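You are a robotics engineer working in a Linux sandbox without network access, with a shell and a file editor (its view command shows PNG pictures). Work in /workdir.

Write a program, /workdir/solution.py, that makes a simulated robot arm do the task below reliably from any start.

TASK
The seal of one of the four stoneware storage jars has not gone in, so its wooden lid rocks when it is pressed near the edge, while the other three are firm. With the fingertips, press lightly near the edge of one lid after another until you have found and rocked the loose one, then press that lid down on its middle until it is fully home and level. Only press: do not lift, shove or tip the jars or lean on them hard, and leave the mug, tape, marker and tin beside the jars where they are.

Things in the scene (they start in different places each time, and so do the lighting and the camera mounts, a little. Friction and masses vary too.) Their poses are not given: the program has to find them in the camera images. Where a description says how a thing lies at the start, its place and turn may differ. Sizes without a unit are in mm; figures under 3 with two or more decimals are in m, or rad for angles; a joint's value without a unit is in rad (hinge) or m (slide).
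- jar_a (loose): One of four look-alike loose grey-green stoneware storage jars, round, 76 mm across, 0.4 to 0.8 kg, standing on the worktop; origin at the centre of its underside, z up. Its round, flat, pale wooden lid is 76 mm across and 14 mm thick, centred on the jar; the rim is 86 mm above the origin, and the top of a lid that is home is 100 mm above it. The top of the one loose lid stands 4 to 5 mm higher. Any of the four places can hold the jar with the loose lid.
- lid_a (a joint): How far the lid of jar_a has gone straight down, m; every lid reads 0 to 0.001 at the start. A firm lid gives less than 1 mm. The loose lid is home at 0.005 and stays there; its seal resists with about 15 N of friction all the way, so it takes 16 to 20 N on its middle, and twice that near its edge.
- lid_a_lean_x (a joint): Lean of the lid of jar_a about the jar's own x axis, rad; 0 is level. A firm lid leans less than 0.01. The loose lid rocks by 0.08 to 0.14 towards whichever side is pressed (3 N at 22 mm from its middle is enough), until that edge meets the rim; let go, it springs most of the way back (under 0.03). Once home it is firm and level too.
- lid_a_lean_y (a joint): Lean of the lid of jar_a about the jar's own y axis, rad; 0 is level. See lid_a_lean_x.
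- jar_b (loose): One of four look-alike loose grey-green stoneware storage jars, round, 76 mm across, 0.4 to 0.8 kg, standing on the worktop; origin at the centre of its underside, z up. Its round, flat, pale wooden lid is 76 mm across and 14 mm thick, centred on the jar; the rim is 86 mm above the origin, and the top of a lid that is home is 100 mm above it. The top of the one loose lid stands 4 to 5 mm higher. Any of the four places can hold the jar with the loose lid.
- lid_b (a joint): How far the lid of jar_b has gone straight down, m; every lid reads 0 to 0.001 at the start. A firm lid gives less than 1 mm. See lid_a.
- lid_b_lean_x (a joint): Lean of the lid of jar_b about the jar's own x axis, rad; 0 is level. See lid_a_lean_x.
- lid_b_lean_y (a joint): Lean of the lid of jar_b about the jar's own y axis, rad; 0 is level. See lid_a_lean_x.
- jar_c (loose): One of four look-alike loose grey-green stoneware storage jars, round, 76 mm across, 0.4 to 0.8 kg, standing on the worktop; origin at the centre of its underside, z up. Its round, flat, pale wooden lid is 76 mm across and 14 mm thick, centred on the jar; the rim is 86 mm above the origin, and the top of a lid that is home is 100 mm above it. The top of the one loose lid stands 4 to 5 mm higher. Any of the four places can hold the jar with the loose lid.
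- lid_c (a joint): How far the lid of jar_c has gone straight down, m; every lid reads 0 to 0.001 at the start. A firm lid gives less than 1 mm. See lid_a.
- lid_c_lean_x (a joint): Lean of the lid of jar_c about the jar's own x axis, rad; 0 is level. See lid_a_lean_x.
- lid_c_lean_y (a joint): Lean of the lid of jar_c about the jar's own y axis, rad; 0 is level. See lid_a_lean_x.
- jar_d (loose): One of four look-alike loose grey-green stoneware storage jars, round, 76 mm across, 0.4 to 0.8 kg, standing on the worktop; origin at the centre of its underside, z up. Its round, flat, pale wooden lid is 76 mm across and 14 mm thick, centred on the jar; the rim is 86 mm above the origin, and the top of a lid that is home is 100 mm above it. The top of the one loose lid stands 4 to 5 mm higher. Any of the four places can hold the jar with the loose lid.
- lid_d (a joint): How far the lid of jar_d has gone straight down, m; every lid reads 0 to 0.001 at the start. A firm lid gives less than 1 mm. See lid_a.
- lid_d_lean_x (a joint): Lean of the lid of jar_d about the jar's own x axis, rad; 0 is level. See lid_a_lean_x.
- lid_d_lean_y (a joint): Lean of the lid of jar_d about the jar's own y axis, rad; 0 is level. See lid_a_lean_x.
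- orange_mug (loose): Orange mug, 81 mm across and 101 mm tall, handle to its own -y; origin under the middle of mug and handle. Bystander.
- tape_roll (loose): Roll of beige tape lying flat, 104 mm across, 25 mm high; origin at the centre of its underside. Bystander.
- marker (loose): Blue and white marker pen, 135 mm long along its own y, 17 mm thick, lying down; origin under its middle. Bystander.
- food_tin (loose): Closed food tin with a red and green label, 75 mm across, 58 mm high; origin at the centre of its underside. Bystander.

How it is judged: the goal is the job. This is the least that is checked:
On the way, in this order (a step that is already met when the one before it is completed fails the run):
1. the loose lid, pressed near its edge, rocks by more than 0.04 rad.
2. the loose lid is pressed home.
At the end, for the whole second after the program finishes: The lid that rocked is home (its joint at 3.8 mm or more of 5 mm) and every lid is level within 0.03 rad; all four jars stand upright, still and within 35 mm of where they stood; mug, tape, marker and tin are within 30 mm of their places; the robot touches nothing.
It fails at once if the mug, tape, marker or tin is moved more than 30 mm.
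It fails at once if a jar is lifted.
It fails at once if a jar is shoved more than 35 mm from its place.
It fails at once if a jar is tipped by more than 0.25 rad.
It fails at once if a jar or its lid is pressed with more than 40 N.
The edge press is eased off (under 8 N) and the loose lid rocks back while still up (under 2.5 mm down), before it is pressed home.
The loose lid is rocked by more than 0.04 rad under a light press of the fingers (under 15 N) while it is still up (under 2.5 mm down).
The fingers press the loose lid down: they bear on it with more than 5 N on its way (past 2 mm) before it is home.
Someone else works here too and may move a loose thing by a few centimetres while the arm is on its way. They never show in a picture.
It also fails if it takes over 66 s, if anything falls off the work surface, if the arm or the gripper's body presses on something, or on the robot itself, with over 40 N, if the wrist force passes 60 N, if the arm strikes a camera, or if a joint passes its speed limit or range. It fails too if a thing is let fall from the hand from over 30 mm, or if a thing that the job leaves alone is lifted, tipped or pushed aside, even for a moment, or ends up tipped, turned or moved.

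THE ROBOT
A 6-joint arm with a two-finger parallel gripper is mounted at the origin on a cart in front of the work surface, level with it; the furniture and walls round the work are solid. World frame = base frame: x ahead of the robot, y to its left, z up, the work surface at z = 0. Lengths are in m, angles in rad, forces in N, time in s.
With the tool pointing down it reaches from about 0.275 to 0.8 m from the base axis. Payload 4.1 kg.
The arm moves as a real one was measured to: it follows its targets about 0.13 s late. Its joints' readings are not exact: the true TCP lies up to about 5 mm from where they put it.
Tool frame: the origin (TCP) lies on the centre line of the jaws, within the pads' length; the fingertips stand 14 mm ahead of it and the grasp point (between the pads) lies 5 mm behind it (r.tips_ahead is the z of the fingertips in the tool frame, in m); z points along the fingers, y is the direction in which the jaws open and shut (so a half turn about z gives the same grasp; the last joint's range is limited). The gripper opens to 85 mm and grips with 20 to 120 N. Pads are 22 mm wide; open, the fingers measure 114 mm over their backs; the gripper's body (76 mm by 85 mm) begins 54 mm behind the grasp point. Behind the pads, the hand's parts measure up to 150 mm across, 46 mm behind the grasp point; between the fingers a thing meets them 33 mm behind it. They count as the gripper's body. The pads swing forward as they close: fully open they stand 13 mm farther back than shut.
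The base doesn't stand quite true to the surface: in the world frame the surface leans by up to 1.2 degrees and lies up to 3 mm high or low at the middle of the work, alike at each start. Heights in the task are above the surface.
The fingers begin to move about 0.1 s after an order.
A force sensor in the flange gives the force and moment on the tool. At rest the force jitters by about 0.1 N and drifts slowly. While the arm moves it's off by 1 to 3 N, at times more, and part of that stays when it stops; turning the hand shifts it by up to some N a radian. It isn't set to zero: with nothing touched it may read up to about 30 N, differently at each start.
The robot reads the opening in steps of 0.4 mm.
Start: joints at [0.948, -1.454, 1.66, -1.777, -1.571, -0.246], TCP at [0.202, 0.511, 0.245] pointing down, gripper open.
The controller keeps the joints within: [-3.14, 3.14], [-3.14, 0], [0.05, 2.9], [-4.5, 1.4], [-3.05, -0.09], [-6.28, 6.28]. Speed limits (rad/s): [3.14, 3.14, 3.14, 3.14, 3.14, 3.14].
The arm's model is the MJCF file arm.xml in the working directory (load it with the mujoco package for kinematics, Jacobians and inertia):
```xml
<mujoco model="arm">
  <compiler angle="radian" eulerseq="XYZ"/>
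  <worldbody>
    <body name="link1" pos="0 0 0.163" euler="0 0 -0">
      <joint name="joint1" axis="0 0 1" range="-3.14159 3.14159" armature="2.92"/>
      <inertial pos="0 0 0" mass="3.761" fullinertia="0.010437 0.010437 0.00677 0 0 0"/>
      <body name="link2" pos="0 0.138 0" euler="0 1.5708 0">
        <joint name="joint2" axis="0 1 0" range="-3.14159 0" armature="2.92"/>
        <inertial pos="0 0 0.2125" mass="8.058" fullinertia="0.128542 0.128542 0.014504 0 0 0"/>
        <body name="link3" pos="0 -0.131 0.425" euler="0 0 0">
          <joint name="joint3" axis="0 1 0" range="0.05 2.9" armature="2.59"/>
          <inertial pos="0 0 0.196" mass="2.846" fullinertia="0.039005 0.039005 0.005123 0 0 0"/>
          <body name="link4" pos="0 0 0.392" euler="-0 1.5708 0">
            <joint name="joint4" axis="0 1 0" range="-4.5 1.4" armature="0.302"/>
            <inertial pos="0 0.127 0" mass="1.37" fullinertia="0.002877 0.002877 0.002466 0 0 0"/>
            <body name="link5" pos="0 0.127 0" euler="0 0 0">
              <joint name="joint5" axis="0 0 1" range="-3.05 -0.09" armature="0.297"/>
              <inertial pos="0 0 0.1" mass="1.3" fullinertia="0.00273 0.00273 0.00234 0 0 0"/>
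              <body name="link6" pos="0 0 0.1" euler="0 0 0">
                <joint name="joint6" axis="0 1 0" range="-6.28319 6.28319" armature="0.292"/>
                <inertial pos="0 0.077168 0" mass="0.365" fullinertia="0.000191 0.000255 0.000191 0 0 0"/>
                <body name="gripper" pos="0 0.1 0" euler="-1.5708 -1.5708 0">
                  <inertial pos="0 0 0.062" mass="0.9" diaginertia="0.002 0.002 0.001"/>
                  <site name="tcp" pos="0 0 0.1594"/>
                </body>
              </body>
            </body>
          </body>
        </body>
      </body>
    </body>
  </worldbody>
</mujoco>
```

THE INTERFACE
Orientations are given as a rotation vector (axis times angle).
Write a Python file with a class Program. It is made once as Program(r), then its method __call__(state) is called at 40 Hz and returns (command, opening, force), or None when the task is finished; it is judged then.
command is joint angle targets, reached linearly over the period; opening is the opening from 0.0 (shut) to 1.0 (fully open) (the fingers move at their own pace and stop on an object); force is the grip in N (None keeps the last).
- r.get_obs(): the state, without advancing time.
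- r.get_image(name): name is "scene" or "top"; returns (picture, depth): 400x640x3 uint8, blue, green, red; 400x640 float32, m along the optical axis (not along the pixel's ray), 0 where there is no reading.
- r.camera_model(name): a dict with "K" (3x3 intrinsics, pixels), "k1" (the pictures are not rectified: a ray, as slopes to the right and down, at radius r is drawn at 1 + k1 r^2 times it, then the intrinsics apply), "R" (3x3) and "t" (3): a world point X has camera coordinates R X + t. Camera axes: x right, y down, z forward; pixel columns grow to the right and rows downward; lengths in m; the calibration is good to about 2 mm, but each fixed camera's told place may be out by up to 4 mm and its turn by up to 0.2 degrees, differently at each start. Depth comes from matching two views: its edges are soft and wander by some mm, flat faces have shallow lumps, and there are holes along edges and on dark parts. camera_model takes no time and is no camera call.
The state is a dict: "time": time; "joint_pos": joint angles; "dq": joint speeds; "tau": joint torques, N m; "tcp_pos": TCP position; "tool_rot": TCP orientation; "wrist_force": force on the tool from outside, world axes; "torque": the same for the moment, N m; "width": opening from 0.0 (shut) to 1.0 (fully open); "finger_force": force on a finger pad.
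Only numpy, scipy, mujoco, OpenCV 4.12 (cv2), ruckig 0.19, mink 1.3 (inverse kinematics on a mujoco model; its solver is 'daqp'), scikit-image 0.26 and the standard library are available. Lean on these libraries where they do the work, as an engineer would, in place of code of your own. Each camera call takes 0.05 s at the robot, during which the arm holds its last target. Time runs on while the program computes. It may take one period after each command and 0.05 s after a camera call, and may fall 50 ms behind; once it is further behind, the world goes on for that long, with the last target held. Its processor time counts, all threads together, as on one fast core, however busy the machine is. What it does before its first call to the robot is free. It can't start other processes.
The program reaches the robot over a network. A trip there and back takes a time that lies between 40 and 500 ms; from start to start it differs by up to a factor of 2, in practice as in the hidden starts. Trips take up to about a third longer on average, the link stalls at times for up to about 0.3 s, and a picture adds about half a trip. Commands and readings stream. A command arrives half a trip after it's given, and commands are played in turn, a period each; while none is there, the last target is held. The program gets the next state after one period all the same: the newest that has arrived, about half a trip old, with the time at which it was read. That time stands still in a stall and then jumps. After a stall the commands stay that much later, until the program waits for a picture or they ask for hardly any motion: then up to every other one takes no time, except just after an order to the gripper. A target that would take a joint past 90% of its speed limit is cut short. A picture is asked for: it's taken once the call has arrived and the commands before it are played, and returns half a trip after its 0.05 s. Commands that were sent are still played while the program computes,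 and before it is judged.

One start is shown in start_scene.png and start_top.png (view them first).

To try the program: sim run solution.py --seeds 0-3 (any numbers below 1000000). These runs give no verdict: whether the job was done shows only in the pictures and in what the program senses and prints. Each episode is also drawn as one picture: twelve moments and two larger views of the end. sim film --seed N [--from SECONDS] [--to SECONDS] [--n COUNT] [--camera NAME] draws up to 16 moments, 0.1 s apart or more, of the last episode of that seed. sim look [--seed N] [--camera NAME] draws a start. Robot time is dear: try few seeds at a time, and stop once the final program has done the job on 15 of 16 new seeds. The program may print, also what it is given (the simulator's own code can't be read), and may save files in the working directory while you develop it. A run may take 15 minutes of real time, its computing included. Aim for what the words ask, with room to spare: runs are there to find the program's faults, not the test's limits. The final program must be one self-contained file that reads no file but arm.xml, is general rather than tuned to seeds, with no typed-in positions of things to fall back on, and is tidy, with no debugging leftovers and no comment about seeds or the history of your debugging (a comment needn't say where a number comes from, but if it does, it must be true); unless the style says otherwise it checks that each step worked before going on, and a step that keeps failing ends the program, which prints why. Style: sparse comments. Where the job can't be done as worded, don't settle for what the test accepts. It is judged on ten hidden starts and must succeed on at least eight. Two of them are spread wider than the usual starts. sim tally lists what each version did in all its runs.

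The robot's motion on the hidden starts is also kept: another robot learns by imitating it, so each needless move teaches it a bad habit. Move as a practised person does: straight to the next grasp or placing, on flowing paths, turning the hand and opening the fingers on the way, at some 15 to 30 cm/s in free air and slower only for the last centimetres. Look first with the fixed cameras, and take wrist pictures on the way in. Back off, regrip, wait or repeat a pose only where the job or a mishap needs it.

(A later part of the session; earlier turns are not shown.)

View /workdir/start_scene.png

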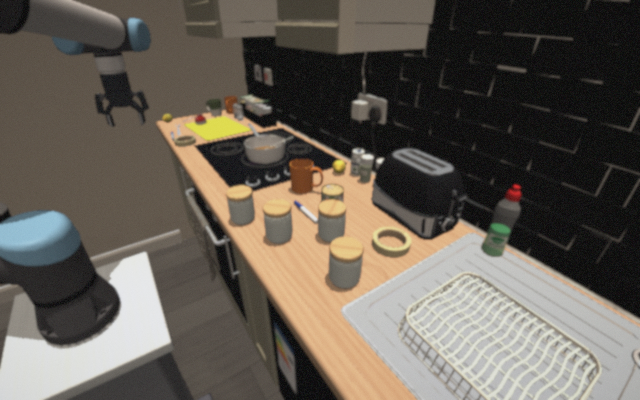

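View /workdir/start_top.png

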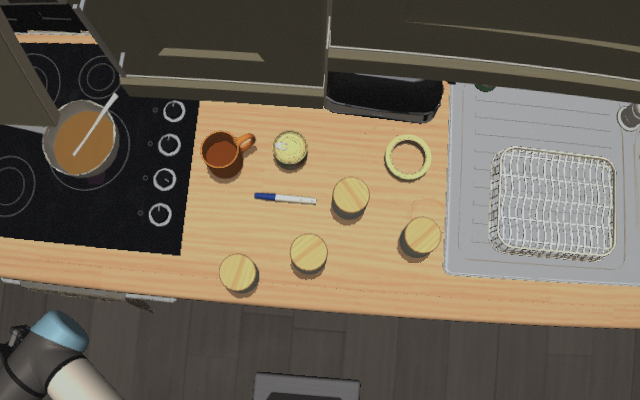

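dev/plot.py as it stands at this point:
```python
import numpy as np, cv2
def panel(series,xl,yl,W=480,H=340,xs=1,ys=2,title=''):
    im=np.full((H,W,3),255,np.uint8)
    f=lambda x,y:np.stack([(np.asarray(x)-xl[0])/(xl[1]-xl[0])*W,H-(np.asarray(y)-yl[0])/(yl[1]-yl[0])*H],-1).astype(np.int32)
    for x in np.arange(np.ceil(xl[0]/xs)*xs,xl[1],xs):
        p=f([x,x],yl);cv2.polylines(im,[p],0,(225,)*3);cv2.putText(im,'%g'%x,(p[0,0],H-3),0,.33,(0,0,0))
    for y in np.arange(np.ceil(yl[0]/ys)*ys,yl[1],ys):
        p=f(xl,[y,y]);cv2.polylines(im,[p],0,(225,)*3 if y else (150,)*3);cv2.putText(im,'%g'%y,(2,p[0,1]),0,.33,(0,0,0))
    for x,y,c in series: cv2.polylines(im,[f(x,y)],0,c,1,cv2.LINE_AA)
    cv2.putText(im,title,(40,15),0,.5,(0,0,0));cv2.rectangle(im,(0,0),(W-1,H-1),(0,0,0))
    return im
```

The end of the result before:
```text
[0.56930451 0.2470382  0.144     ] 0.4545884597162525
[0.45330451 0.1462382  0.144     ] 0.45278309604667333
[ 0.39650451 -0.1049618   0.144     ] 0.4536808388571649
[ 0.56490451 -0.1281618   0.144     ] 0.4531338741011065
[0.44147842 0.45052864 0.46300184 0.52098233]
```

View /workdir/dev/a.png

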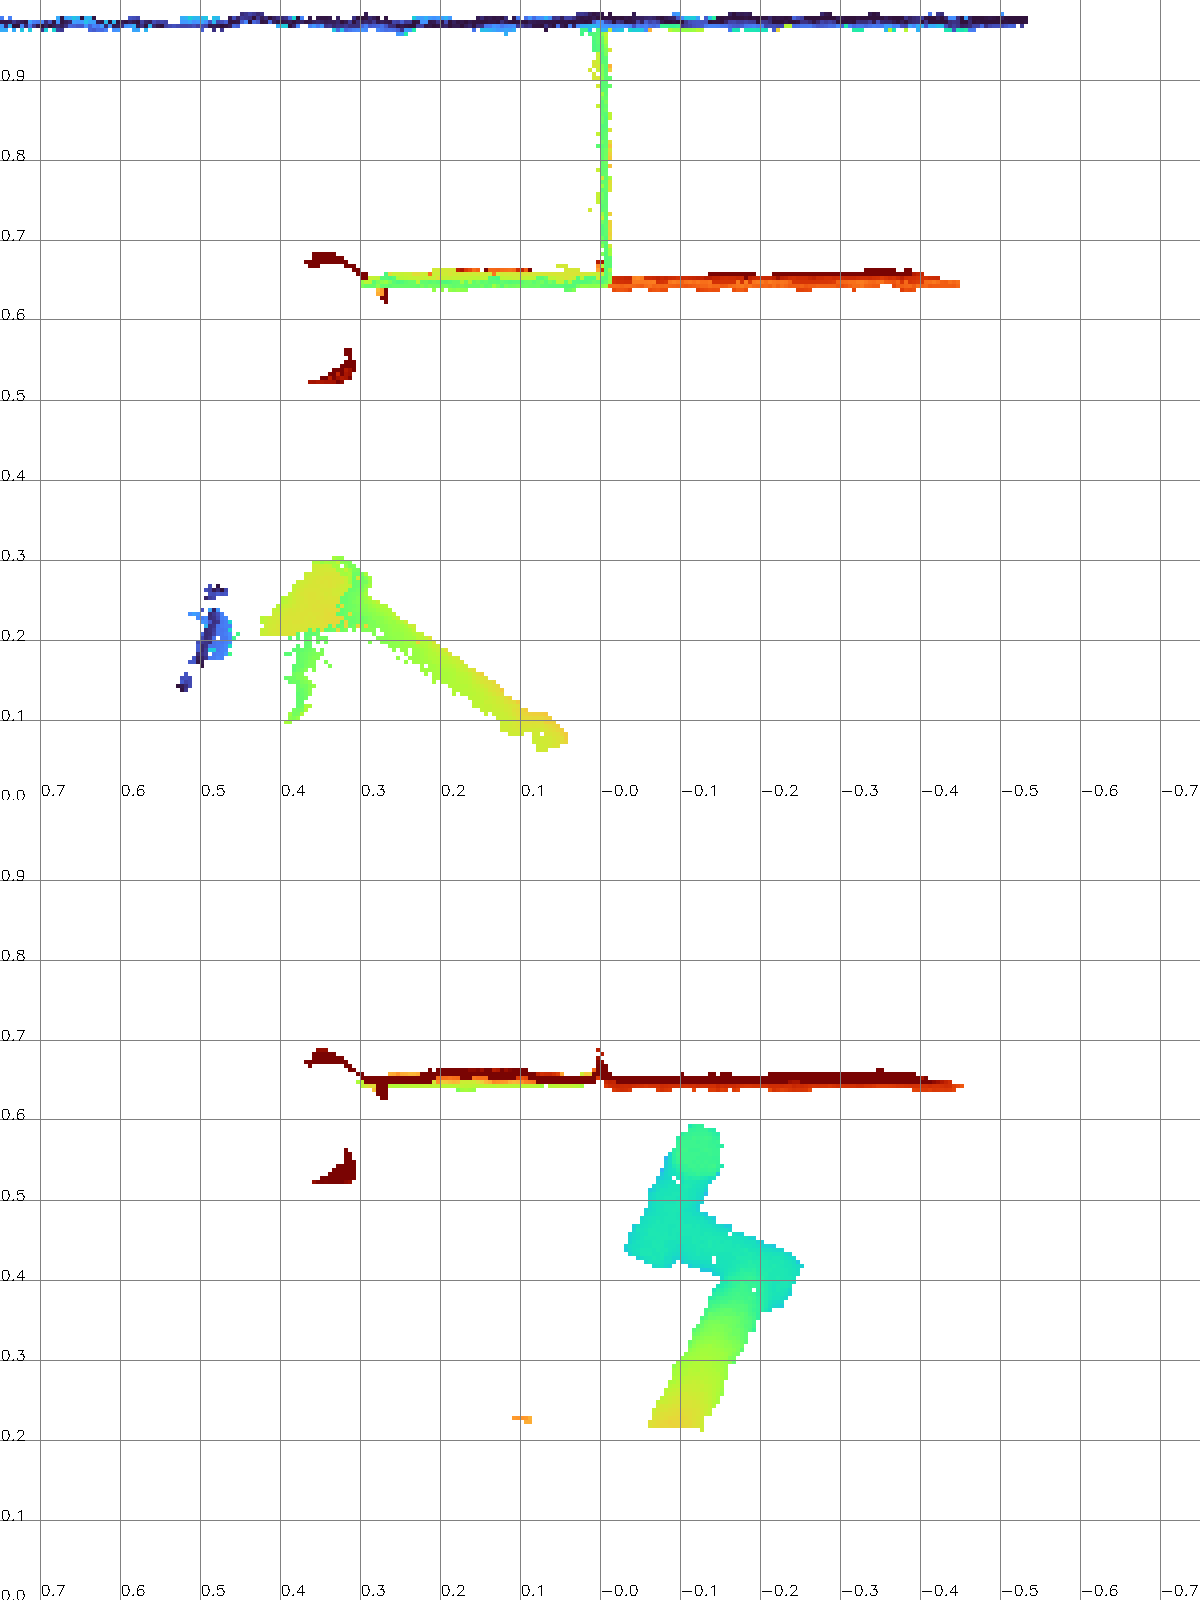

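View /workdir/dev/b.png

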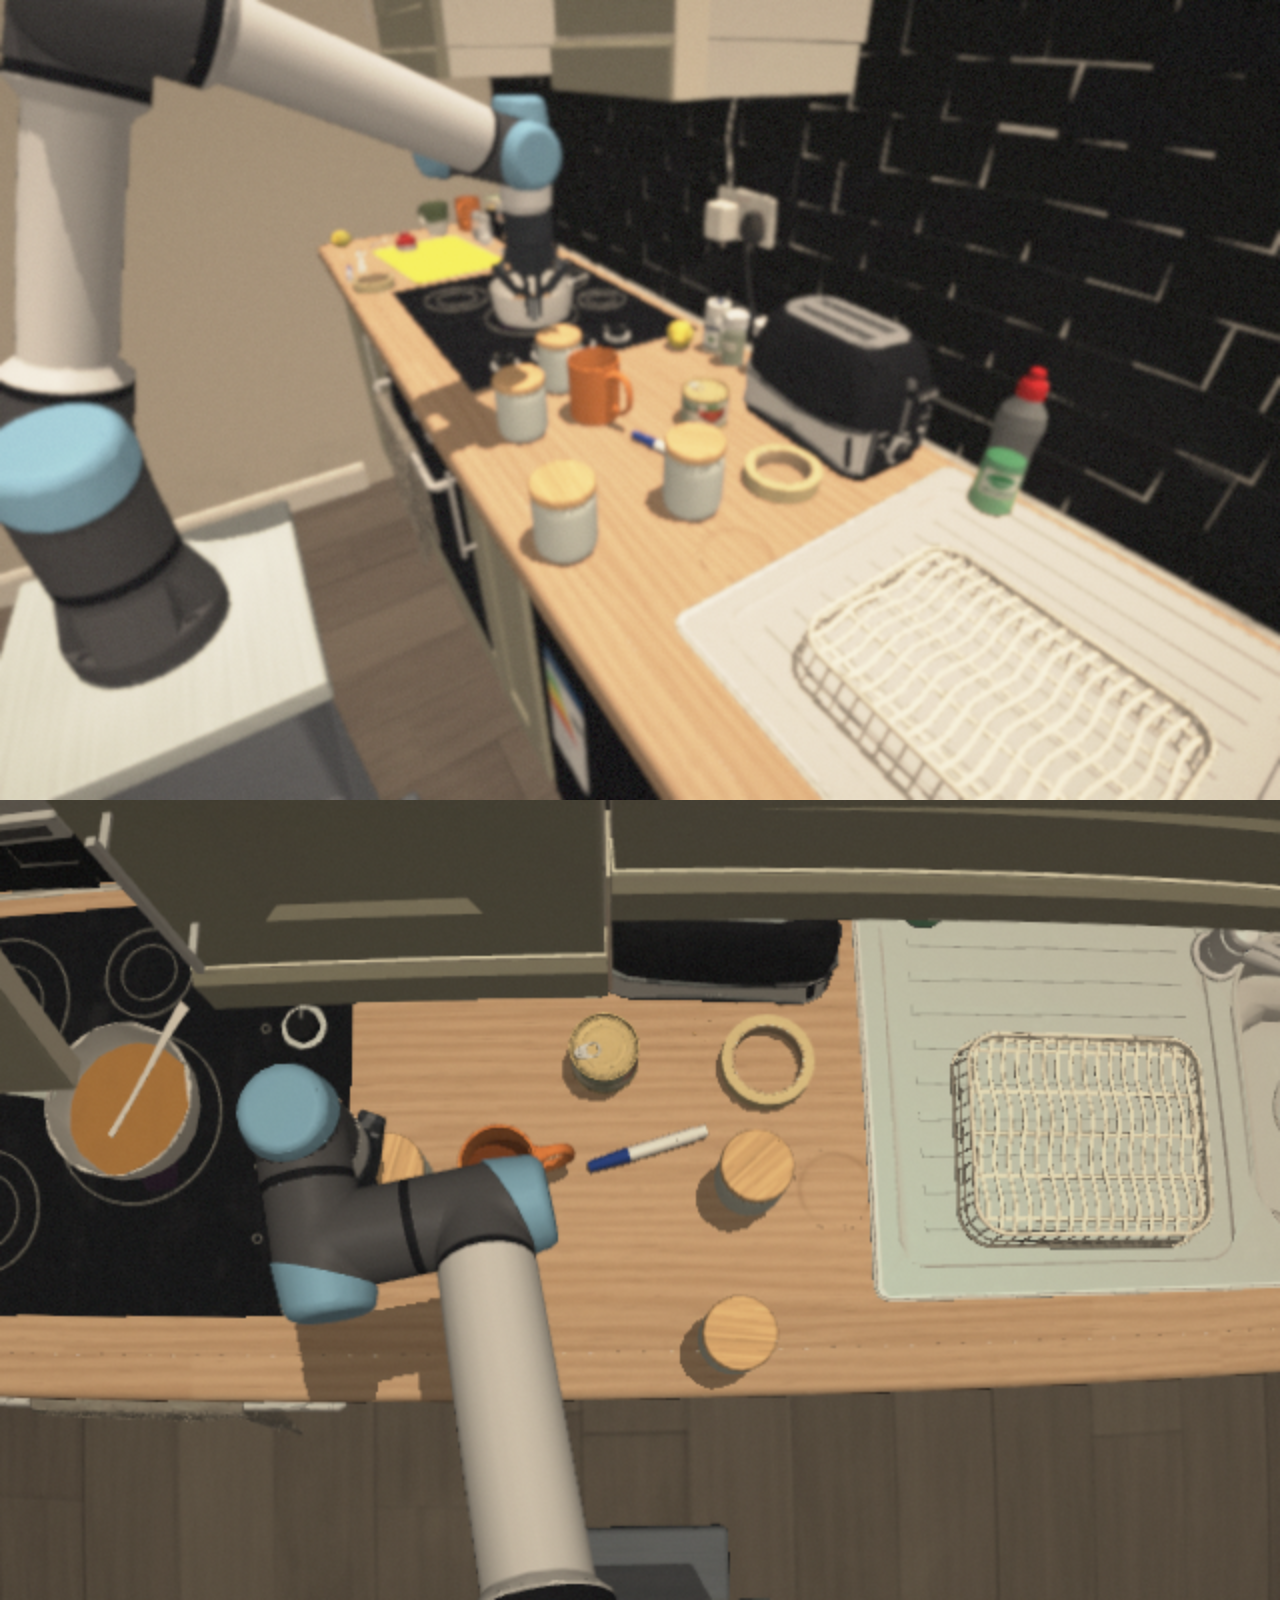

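```bash
cd /workdir; cat > solution.py <<'E'
"""Find the loose jar lid by rocking it near its edge, then press it home."""
import cv2
import mink
import mujoco
import numpy as np
from ruckig import InputParameter, Ruckig, Trajectory
from scipy.optimize import least_squares

DT = 0.025
TIME_LIMIT = 66.0

LID_RADIUS = 0.038
LID_HEIGHT = 0.100
PROUD = 0.005          # the loose lid stands up to this much higher
EDGE = 0.029           # from the middle of a lid to the middle of the fingertips
HOVER = 0.023          # fingertips over the lids; keeps the wrist below the wall cupboards
MOVED = 0.007          # a jar that seems shifted by less has not been moved
SEARCH = 0.065         # how far from its last place a jar is looked for

ARM_STIFFNESS = 16e3   # N/m between the commanded and the measured height
TIP_STIFFNESS = 20e3   # N/m between the measured height and a firm lid
FEEL_SPEED, FEEL_FORCE, FEEL_CAP = 0.0035, 5.0, 11.0
SEAT_SPEED, SEAT_FORCE, SEAT_CAP = 0.006, 26.0, 31.0
ROCK_FORCE = 0.8
ROCK_TRAVEL = 0.0016
SEAT_TRAVEL = 0.0033

CELL = 0.002
GRID = np.stack(np.meshgrid(np.arange(0.28, 0.80, CELL), np.arange(-0.42, 0.42, CELL),
                            indexing="ij"), axis=-1)


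class Failure(Exception):
    pass


def at_height(xy, z):
    return np.concatenate([xy, np.full(xy.shape[:-1] + (1,), z)], axis=-1)


def unit(v):
    return v / np.linalg.norm(v, axis=-1, keepdims=True)


def ring_kernel(inner, outer):
    steps = np.arange(-round(outer / CELL), round(outer / CELL) + 1) * CELL
    radius = np.hypot(steps[:, None], steps)
    kernel = ((radius >= inner) & (radius <= outer)).astype(np.float32)
    return kernel / kernel.sum()


class Camera:
    def __init__(self, robot, name):
        self.robot, self.name = robot, name
        model = robot.camera_model(name)
        self.K, self.k1, self.R, self.t = (np.asarray(model[k]) for k in ("K", "k1", "R", "t"))
        self.position = -self.R.T @ self.t
        self.grid_pixels, self.grid_depth = self.project(at_height(GRID, LID_HEIGHT))
        pixels = np.indices((640, 400), np.float32).T.reshape(-1, 1, 2)
        slopes = cv2.undistortPoints(pixels, self.K, np.array([self.k1, 0, 0, 0]))
        self.rays = at_height(slopes.reshape(400, 640, 2), 1.0) @ self.R

    def project(self, points):
        local = points @ self.R.T + self.t
        slopes = local[..., :2] / local[..., 2:]
        slopes *= 1 + self.k1 * (slopes ** 2).sum(-1, keepdims=True)
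        return (slopes * np.diag(self.K)[:2] + self.K[:2, 2]).astype(np.float32), local[..., 2]

    def look(self):
        self.picture, self.depth = self.robot.get_image(self.name)
        valid = self.depth > 0
        points = self.position + self.rays[valid] * self.depth[valid, None]
        self.points = points[(abs(points[:, 2] - 0.05) < 0.08) & (abs(points[:, 1]) < 0.5)]

    def near(self, xy, radius):
        return self.points[np.hypot(*(self.points[:, :2] - xy).T) < radius]

    def lid_scores(self):
        """How well a lid-sized, wood-coloured disc at lid height fits each grid cell."""
        depth = cv2.remap(self.depth, self.grid_pixels, None, cv2.INTER_NEAREST)
        rise = (self.position[2] - LID_HEIGHT) * (1 - depth / self.grid_depth)
        colour = cv2.remap(self.picture, self.grid_pixels, None, cv2.INTER_LINEAR)
        wood = cv2.inRange(cv2.cvtColor(colour, cv2.COLOR_BGR2HSV), (5, 25, 0), (40, 175, 255))
        mask = ((abs(rise) < 0.022) & (wood > 0)).astype(np.float32)
        return (cv2.filter2D(mask, -1, ring_kernel(0, 0.036))
                - cv2.filter2D(mask, -1, ring_kernel(0.046, 0.056)))

    def find_lids(self, count):
        scores, found = self.lid_scores(), []
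        while len(found) < count and scores.max() > 0.45:
            xy = GRID[np.unravel_index(scores.argmax(), scores.shape)]
            found.append(self.fit_rim(xy))
            scores[np.linalg.norm(GRID - xy, axis=-1) < 1.8 * LID_RADIUS] = 0
        return np.array(found)

    def fit_rim(self, xy):
        """The centre of the lid-sized circle that is most clearly brighter inside than out."""
        shade = np.log(self.picture[..., 1:].mean(-1, dtype=np.float32) + 5)
        angles = np.linspace(0, 2 * np.pi, 48, endpoint=False)
        circle = np.stack([np.cos(angles), np.sin(angles)], axis=-1)
        for step, count in ((0.002, 6), (0.0005, 4)):
            centres = xy + step * (np.indices((2 * count + 1,) * 2).reshape(2, -1).T - count)
            inside, outside = (
                cv2.remap(shade, self.project(at_height(centres[:, None] + r * circle, LID_HEIGHT))[0],
                          None, cv2.INTER_LINEAR)
                for r in (LID_RADIUS - 0.003, LID_RADIUS + 0.001))
            xy = centres[np.tanh((inside - outside) / 0.2).mean(1).argmax()]
        return xy

    def fit_jar(self, xy):
        """Fit a jar to the depth near xy, which the hand's shadow does not upset; None if unseen."""
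        scores = self.lid_scores() * (np.linalg.norm(GRID - xy, axis=-1) < SEARCH)
        if scores.max() < 0.35:
            return None
        guess = GRID[np.unravel_index(scores.argmax(), scores.shape)]
        points = self.near(guess, LID_RADIUS + 0.016)
        top = np.median(self.near(guess, 0.025)[:, 2])
        wall = points[(points[:, 2] > 0.02) & (points[:, 2] < top - 0.007), :2]
        wall = wall[(wall - guess) @ unit(self.position[:2] - guess) > 0]
        if len(wall) < 20:
            return None
        return least_squares(lambda c: np.hypot(*(wall - c).T) - LID_RADIUS, guess,
                             loss="soft_l1", f_scale=0.002).x

    def heights(self, lids):
        """The worktop's height under each lid, and each lid's height."""
        points = np.vstack([self.near(xy, 0.15)[::5] for xy in lids])
        points = points[abs(points[:, 2]) < 0.025]
        rows = at_height(points[:, :2], 1.0)
        plane = least_squares(lambda p: rows @ p - points[:, 2], np.zeros(3), lambda p: rows.copy(),
                              loss="cauchy", f_scale=0.003).x
        tops = [np.median(self.near(xy, 0.022)[:, 2]) for xy in lids]
        return at_height(lids, 1.0) @ plane, np.array(tops)
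E
cat > dev/t1.py <<'E'
import sys,pickle,time;sys.path.insert(0,'.')
from solution import *
np.set_printoptions(precision=1,suppress=True,linewidth=150)
class R:
    def __init__(s,m):s.m=m
    def camera_model(s,n):return s.m[n]
    def get_image(s,n):return s.im
for k in range(4):
    d=pickle.load(open(f'dev/g{k}.pkl','rb'));r=R({n:d[n+'_cam'] for n in('top','scene')})
    t=time.process_time();T,S=Camera(r,'top'),Camera(r,'scene');print('init',time.process_time()-t)
    for f in range(2):
        t=time.process_time()
        r.im=d['top'][f];T.look();r.im=d['scene'][f];S.look()
        L=T.find_lids(4);L=L[np.argsort(-L[:,1])];J=np.array([S.fit_jar(x) for x in L])
        a=unit(L-S.position[:2]);n=a[:,::-1]*[1,-1]
        (ft,ht),(fs,hs)=T.heights(L),S.heights(L)
        print(k,'lat',((J-L)*n).sum(1)*1e3,'along',((J-L)*a).sum(1)*1e3,'floor',ft*1e3,fs*1e3,'h',(ht-ft)*1e3,(hs-fs)*1e3,round(time.process_time()-t,2))
for k in range(2):
    log,pics=pickle.load(open(f'dev/e{k}.pkl','rb'));r=R({p[0]:p[1] for p in pics});T,S=Camera(r,'top'),Camera(r,'scene')
    r.im=pics[0][2:4];T.look();r.im=pics[1][2:4];S.look()
    L=T.find_lids(4);L=L[np.argsort(-L[:,1])];J=np.array([S.fit_jar(x) for x in L])
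    for j,p in enumerate(pics[2::2]):
        r.im=p[2:4];S.look();print(k,j,[None if (q:=S.fit_jar(L[i])) is None else (q-J[i])*1e3 for i in range(4)])
E
python3 dev/t1.py
```

```text
init 0.15499568200000002
0 lat [ 2.2 -1.7  2.  -1.5] along [6.1 6.4 6.1 4.1] floor [1.1 2.6 0.6 0.4] [-4.8 -2.9 -6.3 -7.3] h [ 99.9  98.1 105.2  99.3] [101.1 100.9 105.3 100.6] 0.46
0 lat [ 0.8 -2.6  2.4 -1.7] along [7.  7.1 5.8 4.8] floor [ 0.8  2.5 -0.1 -0.5] [-4.9 -2.8 -6.3 -7.2] h [101.3  98.8 102.7  98.8] [101.5 101.4 104.9  99.2] 0.41
init 0.16801642099999992
1 lat [10.3  9.2  5.5  7.6] along [-5.2 -3.5 -5.7 -1.4] floor [ -5.2  -8.7 -13.  -10.2] [ 4.7  1.  -3.8 -1. ] h [ 98.7 101.2 100.5 103.3] [ 96.  100.7  98.8 103.3] 0.45
1 lat [10.4  7.2  6.2  8.9] along [-3.2 -3.  -5.5 -1.2] floor [ -4.4  -8.  -13.  -10.4] [ 5.5  1.5 -3.8 -0.8] h [ 98.9 101.4 100.8 103.6] [ 95.1  99.5  99.5 103.3] 0.45
init 0.1615783249999998
2 lat [-8.2 -3.5 -4.5 -3.8] along [5.9 2.6 3.  2.8] floor [ 0.6 -1.7 -3.  -4. ] [-1.3 -3.7 -5.7 -6.6] h [100.1  99.1 106.2  99.5] [ 96.7  99.  105.1 100.2] 0.46
2 lat [-10.8  -3.4  -4.3  -3.8] along [7.  3.  3.9 4. ] floor [-0.1 -1.8 -3.4 -4. ] [-2.2 -4.3 -6.  -6.9] h [100.5 101.6 105.1  99.2] [ 95.5  98.5 105.8 101. ] 0.43
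init 0.13557173299999992
3 lat [0.5 0.7 1.9 2.9] along [-2.6 -1.5 -1.4 -1.9] floor [ 1.9  0.9 -0.3 -1. ] [5.6 4.  2.2 1.3] h [104.8 100.5 100.  101.4] [101.6 101.   98.1  98.4] 0.44
3 lat [-0.1 -0.5  1.8  3.6] along [-1.9 -0.2 -1.8 -1.8] floor [ 2.3  1.3  0.2 -0.3] [5.3 3.9 2.2 1.3] h [104.4  98.1 100.4 100. ] [102.3  98.4  98.7  98.4] 0.5
0 0 [array([-1.8,  0.6]), array([ 1.9, -1.4]), array([ 0.6, -0.3]), array([0.2, 0.2])]
0 1 [array([ -1. , -84.2]), array([ 1.3, -1.9]), array([0.2, 0.3]), array([ 0.4, -0.5])]
0 2 [array([ 1.5, -0.4]), array([ 1.9, -2.3]), array([1.1, 0.6]), array([ 1. , -0.5])]
0 3 [array([2.3, 0.5]), array([ 1.1, -0.4]), array([ 0.1, -0.8]), array([0.8, 0. ])]
1 0 [array([ 3.5, -6.2]), array([-0.8,  0.9]), array([-0.9,  0.8]), array([ 1.6, -1. ])]
1 1 [array([ 0.3, -2. ]), array([-1.3,  1.2]), array([ 0.2, -0.6]), array([ 0. , -0.5])]
1 2 [array([13.6, -9.8]), None, array([ 0.3, -0.4]), array([0. , 0.1])]
1 3 [array([ 1.5, -5.1]), array([-1.1,  0. ]), array([ 1., -0.]), array([ 0.7, -1. ])]
```

```bash
cd /workdir; python3 - <<'E'
s=open('solution.py').read()
s=s.replace('''        return least_squares(lambda c: np.hypot(*(wall - c).T) - LID_RADIUS, guess,
                             loss="soft_l1", f_scale=0.002).x
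''','''        return self.fit_sides(least_squares(lambda c: np.hypot(*(wall - c).T) - LID_RADIUS, guess,
                                            loss="soft_l1", f_scale=0.002).x)

    def across(self, xy):
        return unit(xy - self.position[:2])[..., ::-1] * [1, -1]

    def fit_sides(self, xy):
        """Slide xy across the line of sight until the jar's two sides lie on colour edges."""
        shifts = np.arange(-0.012, 0.0121, 0.0005)
        strip = np.zeros((len(shifts), 24, 3))
        strip[..., 2] = np.linspace(0.04, 0.097, 24)
        colour, score = np.log(self.picture.astype(np.float32) + 20), 0

        def sample(offset):
            strip[..., :2] = (xy + (shifts[:, None] + offset) * self.across(xy))[:, None]
            return cv2.remap(colour, self.project(strip)[0], None, cv2.INTER_LINEAR)

        for side in (-LID_RADIUS, LID_RADIUS):
            step = sample(side + 0.003) - sample(side - 0.003)
            score += np.sqrt(np.linalg.norm(step, axis=-1)).sum(1)
        return xy + shifts[score.argmax()] * self.across(xy)
''')
open('solution.py','w').write(s)
E
python3 dev/t1.py
```

```text
init 0.15609576599999997
0 lat [-0.3  0.3 -1.5  0. ] along [6.1 6.4 6.1 4.1] floor [1.1 2.6 0.6 0.4] [-4.8 -2.9 -6.3 -7.3] h [ 99.9  98.1 105.2  99.3] [101.1 100.9 105.3 100.6] 0.49
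0 lat [-0.2  0.4 -1.6 -0.2] along [7.  7.1 5.9 4.8] floor [ 0.8  2.5 -0.1 -0.5] [-4.9 -2.8 -6.3 -7.2] h [101.3  98.8 102.7  98.8] [101.5 101.4 104.9  99.2] 0.47
init 0.1433274579999999
1 lat [5.8 7.2 8.  8.6] along [-5.2 -3.4 -5.8 -1.4] floor [ -5.2  -8.7 -13.  -10.2] [ 4.7  1.  -3.8 -1. ] h [ 98.7 101.2 100.5 103.3] [ 96.  100.7  98.8 103.3] 0.46
1 lat [5.9 7.2 8.2 8.4] along [-3.2 -3.  -5.5 -1.2] floor [ -4.4  -8.  -13.  -10.4] [ 5.5  1.5 -3.8 -0.8] h [ 98.9 101.4 100.8 103.6] [ 95.1  99.5  99.5 103.3] 0.53
init 0.14307548300000006
2 lat [-6.2 -4.  -4.  -1.3] along [5.9 2.6 3.  2.8] floor [ 0.6 -1.7 -3.  -4. ] [-1.3 -3.7 -5.7 -6.6] h [100.1  99.1 106.2  99.5] [ 96.7  99.  105.1 100.2] 0.52
2 lat [-6.8 -3.9 -3.8 -1.3] along [7.1 3.  3.9 4. ] floor [-0.1 -1.8 -3.4 -4. ] [-2.2 -4.3 -6.  -6.9] h [100.5 101.6 105.1  99.2] [ 95.5  98.5 105.8 101. ] 0.49
init 0.13963345400000016
3 lat [-3.5 -1.3  0.9  1.9] along [-2.6 -1.5 -1.4 -1.9] floor [ 1.9  0.9 -0.3 -1. ] [5.6 4.  2.2 1.3] h [104.8 100.5 100.  101.4] [101.6 101.   98.1  98.4] 0.49
3 lat [-4.1 -1.   1.3  2.1] along [-1.9 -0.2 -1.8 -1.8] floor [ 2.3  1.3  0.2 -0.3] [5.3 3.9 2.2 1.3] h [104.4  98.1 100.4 100. ] [102.3  98.4  98.7  98.4] 0.48
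0 0 [array([-0.4,  0.1]), array([-0.4, -0.4]), array([ 0.1, -0. ]), array([-0.1,  0.6])]
0 1 [array([  4.1, -86.2]), array([-1., -1.]), array([0.2, 0.3]), array([-0.3,  0.2])]
0 2 [array([ 1.5, -0.4]), array([ 0. , -1.5]), array([0.2, 1.1]), array([0.2, 0.2])]
0 3 [array([1.4, 0.9]), array([ 0.7, -0.2]), array([-0.3, -0.6]), array([0.8, 0. ])]
1 0 [array([-0.1, -4.5]), array([0.1, 0.6]), array([0. , 0.4]), array([0. , 0.2])]
1 1 [array([ 0.7, -2.2]), array([0.1, 0.6]), array([-0.7, -0.2]), array([-0.3, -0.2])]
1 2 [array([ 23.9, -14.9]), None, array([-0.6, -0. ]), array([-0.4,  0.4])]
1 3 [array([-0.3, -4.2]), array([-0.2, -0.4]), array([0.1, 0.4]), array([-0.5, -0.1])]
```

```bash
cd /workdir; cat >> solution.py <<'E'


class Lid:
    def __init__(self, xy, seen_at, z):
        self.xy = xy
        self.seen_at = seen_at     # the same place as the scene camera sees it
        self.z = z                 # its top when home


def stroke(length, speed, end_speed=0.0):
    """Distance covered in each period of a smooth straight move."""
    request, path = InputParameter(1), Trajectory(1)
    request.target_position, request.target_velocity = [length], [end_speed]
    request.max_velocity, request.max_acceleration, request.max_jerk = [speed], [0.7], [5.0]
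    Ruckig(1).calculate(request, path)
    times = np.linspace(0, path.duration, int(np.ceil(path.duration / DT)) + 1)
    return np.diff([path.at_time(t)[0][0] for t in times])


def height_at(trace, force):
    """The height at which the force last rose through the given value."""
    i = np.flatnonzero(trace[:-1, 1] < force)[-1]
    return np.interp(force, trace[i:i + 2, 1], trace[i:i + 2, 0])


def rocking(trace):
    """The height where the lid turned stiff, and how far it gave softly before that."""
    z, force = trace.T
    stiff = height_at(trace, FEEL_FORCE) + FEEL_FORCE / TIP_STIFFNESS
    free = force[z > stiff + 0.0055][-25:]
    zero = np.median(free) if len(free) > 4 else 0.0
    soft = z > stiff
    # Best split of the descent into free air followed by a light, steady resistance.
    evidence = np.cumsum(np.clip(force[soft] - zero - ROCK_FORCE, -ROCK_FORCE, ROCK_FORCE)[::-1])
    return stiff, z[soft][::-1][evidence.argmax()] - stiff


class Program:
    def __init__(self, r):
        self.arm = mink.Configuration(mujoco.MjModel.from_xml_path("arm.xml"))
        self.reach = mink.FrameTask("tcp", "site", position_cost=1.0, orientation_cost=1.0)
        self.top, self.scene = Camera(r, "top"), Camera(r, "scene")
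        self.tips_ahead = np.array([0, 0, r.tips_ahead])
        self.state = r.get_obs()
        self.arm.update(self.state["joint_pos"])
        start = self.arm.get_transform_frame_to_world("tcp", "site")
        self.rotation = start.rotation()
        self.tips = start.translation() - self.tips_ahead
        # Edge presses go on the robot's side of a lid, with the thin way of the fingertips radial.
        jaws = self.rotation.as_matrix()[:2, 1]
        self.edge = -EDGE * np.sign(jaws[0]) * unit(jaws)
        self.steps = self.run()

    def __call__(self, state):
        self.state = state
        try:
            next(self.steps)
        except StopIteration:
            return None
        self.reach.set_target(
            mink.SE3.from_rotation_and_translation(self.rotation, self.tips + self.tips_ahead))
        for _ in range(2):
            self.arm.integrate_inplace(mink.solve_ik(self.arm, [self.reach], DT, "daqp", limits=[]), DT)
        return self.arm.q, 0.0, 40.0

    def run(self):
        try:
            self.survey()
            yield from self.find_and_seat()
        except Failure as failure:
            print("Stopped:", failure)

    def survey(self):
        """Locate the lids and order them by how proud they look."""
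        for _ in range(3):
            self.top.look()
            self.scene.look()
            places = self.top.find_lids(4)
            seen = [self.scene.fit_jar(xy) for xy in places]
            if len(places) == 4 and all(xy is not None for xy in seen):
                break
        else:
            raise Failure("the cameras do not show four jars")
        floors, tops = np.mean([camera.heights(places) for camera in (self.top, self.scene)], axis=0)
        across = self.scene.across(places)
        disagreement = np.median(((seen - places) * across).sum(1))
        self.lids = [Lid(places[i] + 0.55 * disagreement * across[i], seen[i], floors[i] + LID_HEIGHT)
                     for i in np.argsort(floors - tops)]
        self.margin = 0.007

    def find_and_seat(self):
        for lid in self.lids * 2:
            if self.state["time"] > TIME_LIMIT - 14:
                break
            touched_at = yield from self.feel(lid)
            if touched_at is not None and (yield from self.seat(lid, touched_at)):
                yield from self.rise(lid)
                print("The loose lid is home.")
                return
        yield from self.rise(lid)
        raise Failure("no lid both rocked and went home")

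    def feel(self, lid):
        """Press lightly near the edge. Returns the height of the lid's top if it rocks."""
        for _ in range(3):
            yield from self.hover_over(lid)
            trace = yield from self.press([at_height(lid.xy + self.edge, lid.z + PROUD + self.margin)],
                                          FEEL_SPEED, FEEL_FORCE, FEEL_CAP, lid.z - self.margin - 0.002)
            if trace is None:
                continue
            stiff, give = rocking(trace)
            print(f"Lid at {lid.xy.round(3)} gives {give * 1e3:.1f} mm at its edge.")
            if give > ROCK_TRAVEL:
                return stiff + give
            correction = stiff - lid.z
            for other in self.lids:
                other.z += correction
            self.margin = 0.004
            return None
        yield from self.rise(lid)
        raise Failure("the fingertips keep missing a lid")

    def seat(self, lid, top):
        """Let the lid rock back, then press its middle. Returns whether it slid home."""
        clear = top + 0.006
        trace = yield from self.press(
            [at_height(self.tips[:2], clear), at_height(lid.xy, clear), at_height(lid.xy, top + 0.002)],
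            SEAT_SPEED, SEAT_FORCE, SEAT_CAP, top - 2.5 * PROUD)
        if trace is None:
            return False
        travel = height_at(trace, 10.0) - height_at(trace, SEAT_FORCE) - (SEAT_FORCE - 10.0) / TIP_STIFFNESS
        print(f"It went down {travel * 1e3:.1f} mm.")
        return travel > SEAT_TRAVEL

    def hover_over(self, lid):
        """Go over the lid's edge and make sure the jar is still there, following it if not."""
        for _ in range(4):
            goal = at_height(lid.xy + self.edge, lid.z + HOVER)
            yield from self.glide([at_height(self.tips[:2], max(self.tips[2], goal[2])), goal])
            self.scene.look()
            seen = self.scene.fit_jar(lid.seen_at)
            if seen is None:
                continue
            shift = seen - lid.seen_at
            if np.linalg.norm(shift) < MOVED:
                return
            lid.xy, lid.seen_at = lid.xy + shift, seen
        raise Failure("a jar is no longer where it can be seen")

    def rise(self, lid):
        yield from self.glide([at_height(self.tips[:2], lid.z + HOVER)])

    def glide(self, waypoints, end_speed=0.0):
        """Move the fingertips along straight legs that overlap in time, rounding the corners."""
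        legs = [leg for leg in np.diff([self.tips, *waypoints], axis=0) if np.linalg.norm(leg) > 1e-4]
        moves = np.zeros((0, 3))
        for leg in legs:
            speed = 0.28 if leg[2] > -0.5 * np.linalg.norm(leg) else 0.05
            piece = np.outer(stroke(np.linalg.norm(leg), speed, end_speed * (leg is legs[-1])), unit(leg))
            overlap = min(len(moves), len(piece) // 2, 8)
            moves = np.vstack([moves, np.zeros((len(piece) - overlap, 3))])
            moves[-len(piece):] += piece
        for move in moves:
            self.tips = self.tips + move
            yield

    def press(self, approach, speed, force, cap, lowest):
        """Glide in, then sink until the force is felt. Returns (height, force) rows; None if nothing is met."""
        start, trace, zero = approach[-1], [], None
        gliding = self.glide(approach, speed)
        deadline = self.state["time"] + 14
        while self.state["time"] < deadline:
            tips = self.state["tcp_pos"] - self.tips_ahead
            in_line = np.linalg.norm(tips[:2] - start[:2]) < 0.005
            if in_line and (not trace or self.state["time"] > trace[-1][0]):
                trace.append((self.state["time"], tips[2], self.state["wrist_force"][2]))
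                if zero is None or tips[2] > start[2]:
                    zero = np.median([row[2] for row in trace[-20:]])
            felt = trace[-1][2] - zero if trace else 0.0
            if len(trace) > 2 and min(row[2] for row in trace[-2:]) - zero > force:
                return np.array(trace)[:, 1:] - [0, zero]
            if next(gliding, True):
                if trace and tips[2] < lowest:
                    break
                # Readings come late, so never command a height that could press harder than the cap.
                limit = min(tips[2], start[2]) - cap / ARM_STIFFNESS - (cap - felt) / TIP_STIFFNESS
                self.tips[2] -= np.clip(self.tips[2] - limit, 0, speed * DT)
            yield
        return None
E
cat > dev/mk.sh <<'E'
cat solution.py dev/wrap.txt > dev/logged.py
E
cat > dev/wrap.txt <<'E'


import pickle
_P=Program
class _R:
    def __init__(s,r,p): s.r=r;s.p=p;s.tips_ahead=r.tips_ahead
    def camera_model(s,n): return s.r.camera_model(n)
    def get_obs(s): return s.r.get_obs()
    def get_image(s,n):
        o=s.r.get_image(n);s.p.pics.append((n,s.r.camera_model(n),*o,s.p.tips.copy(),s.p.state['time']));return o
class Program(_P):
    def __init__(s,r):
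        s.pics=[];s.log=[];s.traces=[];s.r0=r;super().__init__(_R(r,s));s.id='%.4f'%abs(s.top.t[0]+s.top.t[1])
    def survey(s):
        super().survey();print(s.id,[(l.xy.round(3).tolist(),round(float(l.z),4)) for l in s.lids])
    def press(s,ap,*a):
        t0=s.state['time'];tr=yield from super().press(ap,*a);s.traces.append((t0,s.state['time'],ap[-1],tr))
        print('  press %.1f-%.1f'%(t0,s.state['time']),ap[-1].round(4),None if tr is None else tr[-1].round(4));return tr
    def __call__(s,st):
        o=super().__call__(st);s.log.append((s.tips.copy(),st))
        if o is None:
            s.pics.append(('scene',s.r0.camera_model('scene'),*s.r0.get_image('scene'),s.tips.copy(),st['time']))
            pickle.dump((s.log,s.pics,s.traces),open(f'/workdir/dev/r_{s.id}.pkl','wb'))
        return o
E
cat > dev/pl2.py <<'E'
import pickle,sys,numpy as np,cv2,glob,os
from plot import panel
rows=[]
for f in sorted(glob.glob('dev/r_*.pkl'),key=os.path.getmtime)[-int(sys.argv[1]):]:
    log,_,tr=pickle.load(open(f,'rb'))
    t=np.array([x[1]['time'] for x in log]);zc=np.array([x[0][2] for x in log])*1e3-100;z=np.array([x[1]['tcp_pos'][2] for x in log])*1e3-114
    F=np.array([x[1]['wrist_force'] for x in log]);F-=F[np.searchsorted(t,tr[0][0]+1)]
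    A=[panel([(t,F[:,0],(200,200,0)),(t,F[:,1],(0,200,0)),(t,F[:,2],(0,0,255)),(t,zc,(0,0,0)),(t,z,(255,0,255))],(0,t[-1]),(-10,36),W=900,ys=4,title=f)]
    A.append(panel([(x[3][:,0]*1e3-100,x[3][:,1],c) for x,c in zip(tr[:-1],[(0,0,255),(0,160,0),(255,0,0),(0,0,0)]*3) if x[3] is not None],(-8,20),(-2,7),ys=1,xs=2))
    x=tr[-1];A.append(panel([(x[3][:,0]*1e3-100,x[3][:,1],(0,0,255))] if x[3] is not None else [],(-8,14),(-2,34)))
    rows.append(np.hstack(A))
cv2.imwrite('dev/a.png',np.vstack(rows))
E
sh dev/mk.sh; sim run dev/logged.py --seeds 0-3; python3 dev/pl2.py 4
```

View /workdir/dev/a.png

```text
seed 0: ran (13.77 s, 0.11 s of it while the program computed)
  peaks (forces smoothed over 0.04 s; joint_speed as a share of its limit): {'wrist_N': 29.96, 'joint_speed': 0.17}
  printed:
    0.6131 [([0.515, 0.212], 0.1038), ([0.588, -0.213], 0.1001), ([0.541, -0.079], 0.1009), ([0.507, 0.102], 0.1025)]
      press 2.7-8.3 [0.488  0.2222 0.1158] [0.1022 5.323 ]
    Lid at [0.515 0.212] gives 2.9 mm at its edge.
      press 8.3-11.5 [0.5149 0.2115 0.1075] [ 0.1003 27.4036]
    It went down 4.3 mm.
    The loose lid is home.
seed 1: ran (13.23 s, 0.11 s of it while the program computed)
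  peaks (forces smoothed over 0.04 s; joint_speed as a share of its limit): {'wrist_N': 26.7, 'joint_speed': 0.21}
  printed:
    0.5727 [([0.595, -0.142], 0.0945), ([0.484, 0.134], 0.0963), ([0.428, -0.117], 0.0917), ([0.6, 0.234], 0.1)]
      press 3.9-7.7 [ 0.5683 -0.131   0.1065] [0.0988 5.8846]
    Lid at [ 0.595 -0.142] gives 3.8 mm at its edge.
      press 7.7-11.0 [ 0.5953 -0.1417  0.1049] [ 0.0983 26.2532]
    It went down 4.4 mm.
    The loose lid is home.
seed 2: ran (12.54 s, 0.12 s of it while the program computed)
  peaks (forces smoothed over 0.04 s; joint_speed as a share of its limit): {'wrist_N': 35.76, 'joint_speed': 0.22}
  printed:
    0.5997 [([0.475, -0.033], 0.0955), ([0.521, -0.142], 0.0946), ([0.591, -0.031], 0.0971), ([0.504, 0.213], 0.0993)]
      press 3.3-7.4 [ 0.4476 -0.0224  0.1075] [0.0982 5.2648]
    Lid at [ 0.475 -0.033] gives 3.8 mm at its edge.
      press 7.4-10.2 [ 0.4745 -0.033   0.1043] [ 0.0972 28.396 ]
    It went down 4.2 mm.
    The loose lid is home.
seed 3: ran (12.26 s, 0.09 s of it while the program computed)
  peaks (forces smoothed over 0.04 s; joint_speed as a share of its limit): {'wrist_N': 36.5, 'joint_speed': 0.23}
  printed:
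    0.5912 [([0.445, -0.007], 0.0971), ([0.444, 0.118], 0.098), ([0.48, -0.151], 0.0966), ([0.561, 0.097], 0.0997)]
      press 3.1-7.5 [0.4184 0.0037 0.1091] [0.0979 7.9249]
    Lid at [ 0.445 -0.007] gives 3.4 mm at its edge.
      press 7.5-10.1 [ 0.4454 -0.007   0.1037] [ 0.097  27.6008]
    It went down 4.0 mm.
    The loose lid is home.
seed 0 drawn, picture: /workdir/pics/film_10_0.png
seed 1 drawn, picture: /workdir/pics/film_10_1.png
seed 2 drawn, picture: /workdir/pics/film_10_2.png
seed 3 drawn, picture: /workdir/pics/film_10_3.png
4 run
```

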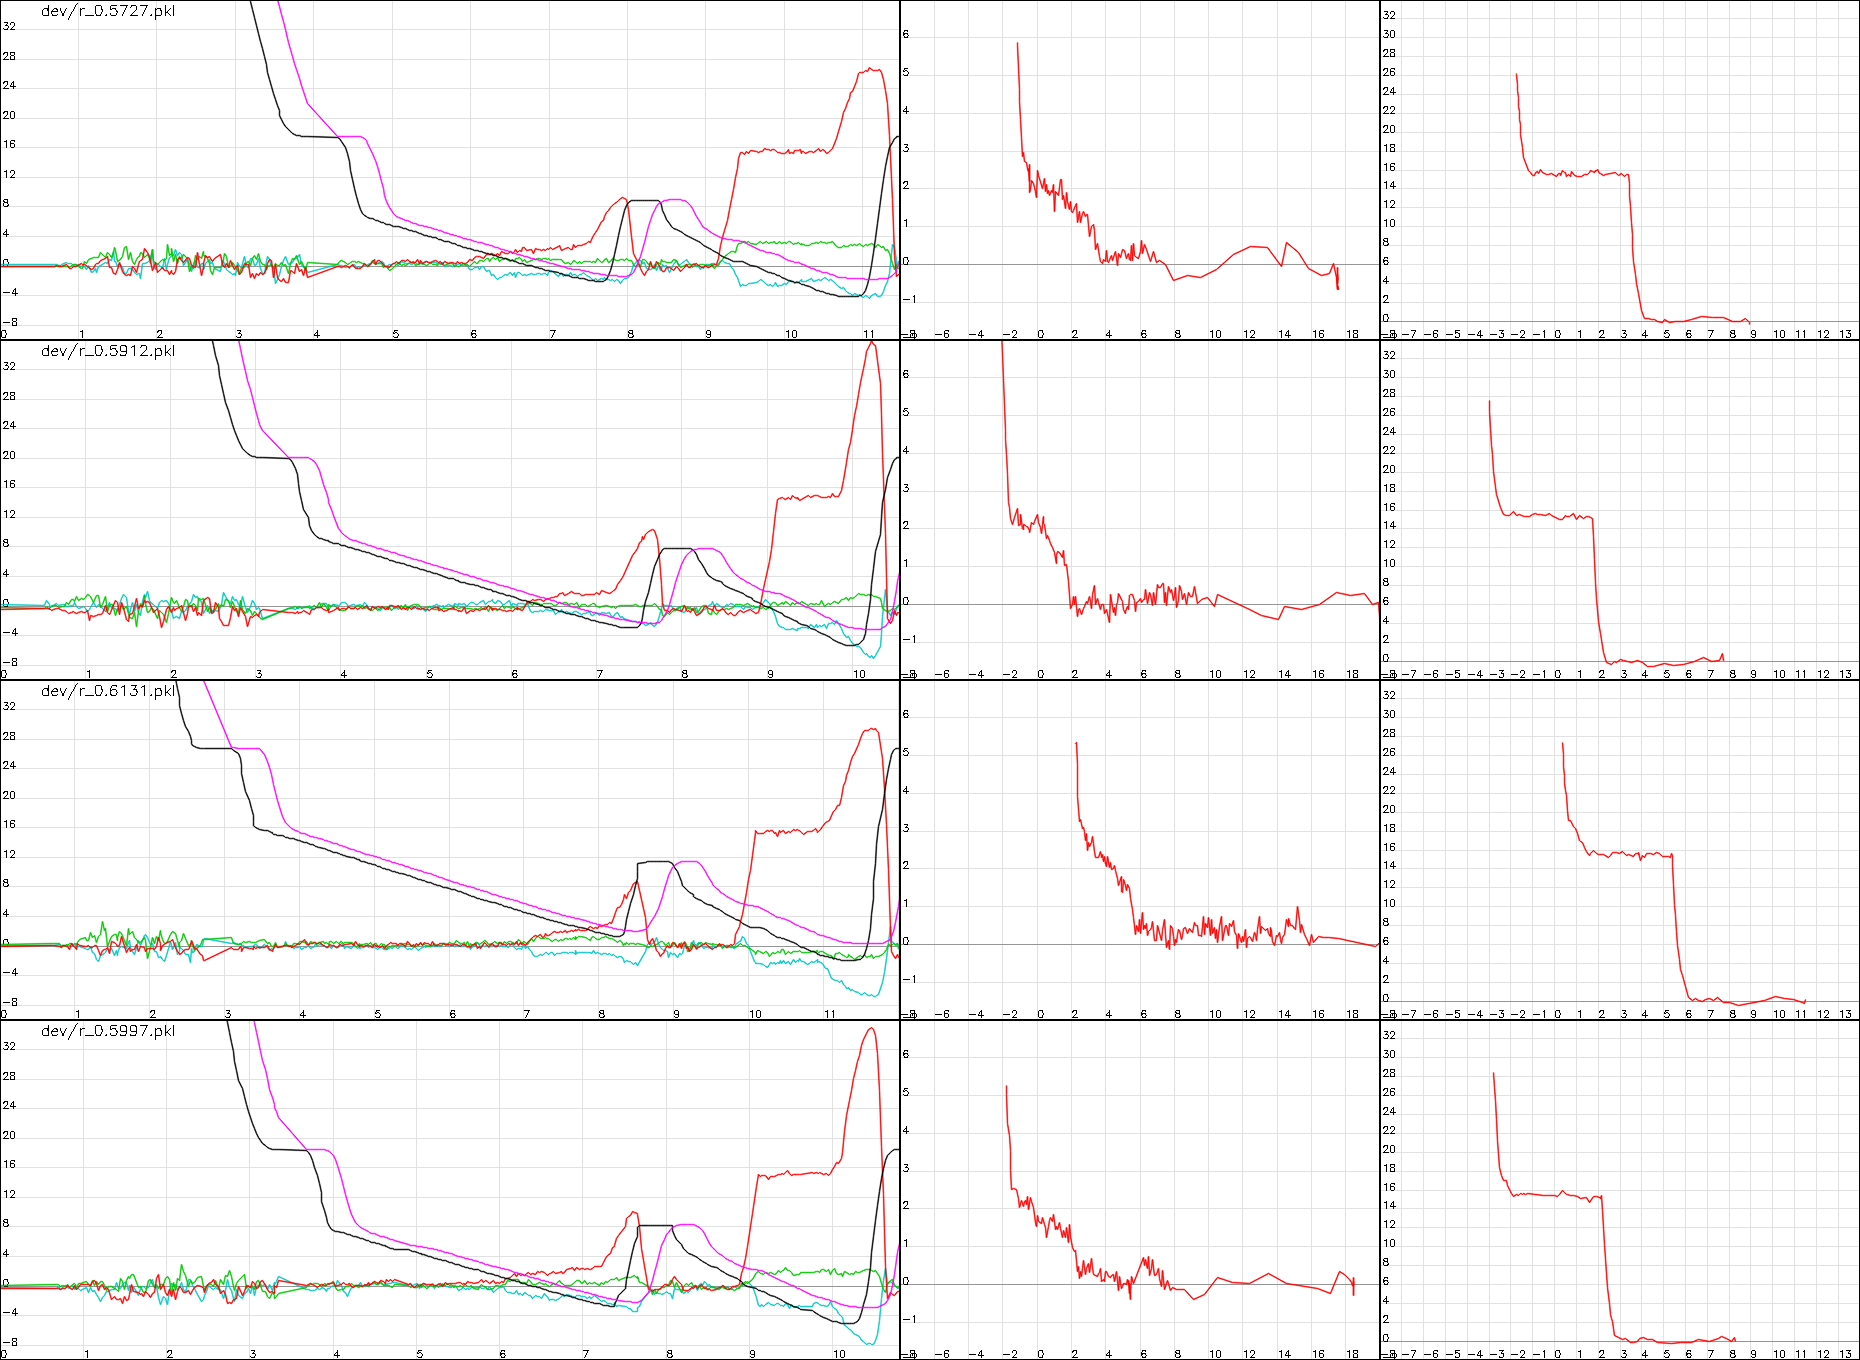

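```bash
cd /workdir; cat > dev/t2.py <<'E'
import pickle,glob,numpy as np
R=[]
for f in glob.glob('dev/r_*.pkl'):
    log,_,tr=pickle.load(open(f,'rb'))
    zc=np.array([x[0][2] for x in log]);z=np.array([x[1]['tcp_pos'][2] for x in log])-.014;F=np.array([x[1]['wrist_force'][2] for x in log])
    t=np.array([x[1]['time'] for x in log]);m=t>tr[-1][0]+.8;z0=tr[-1][3][-1,1];F0=np.median(F[m][5:15])
    R.append((np.hypot(*log[-1][0][:2]),(z[m].min()-zc[m].min())/(F[m].max()-F0)))
for k in (0,1):
    log,_=pickle.load(open(f'dev/e{k}.pkl','rb'))
    for j in range(4):
        l=[x for x in log if x[0]==f'p{j}'];zc=np.array([x[1][2] for x in l]);z=np.array([x[2]['tcp_pos'][2] for x in l]);F=np.array([x[2]['wrist_force'][2] for x in l])
        R.append((np.hypot(*l[0][1][:2]),(z.min()-zc.min())/(np.median(F[z<z.min()+3e-5])-np.median(F[40:120]))))
R=np.array(sorted(R));p=np.polyfit(R[:,0]**2,R[:,1],1);print(p);print(np.c_[R*[1,1e6],np.polyval(p,R[:,0]**2)*1e6].round(2))
E
python3 dev/t2.py
```

```text
[1.68942829e-04 1.98435322e-05]
[[ 0.41 47.93 48.27]
 [ 0.45 56.57 53.37]
 [ 0.48 60.09 58.07]
 [ 0.48 59.03 58.17]
 [ 0.49 57.86 60.84]
 [ 0.52 60.72 65.36]
 [ 0.54 66.47 68.37]
 [ 0.56 74.92 72.2 ]
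 [ 0.58 74.5  76.53]
 [ 0.6  81.31 79.87]
 [ 0.61 84.79 83.1 ]
 [ 0.62 84.87 84.91]]
```

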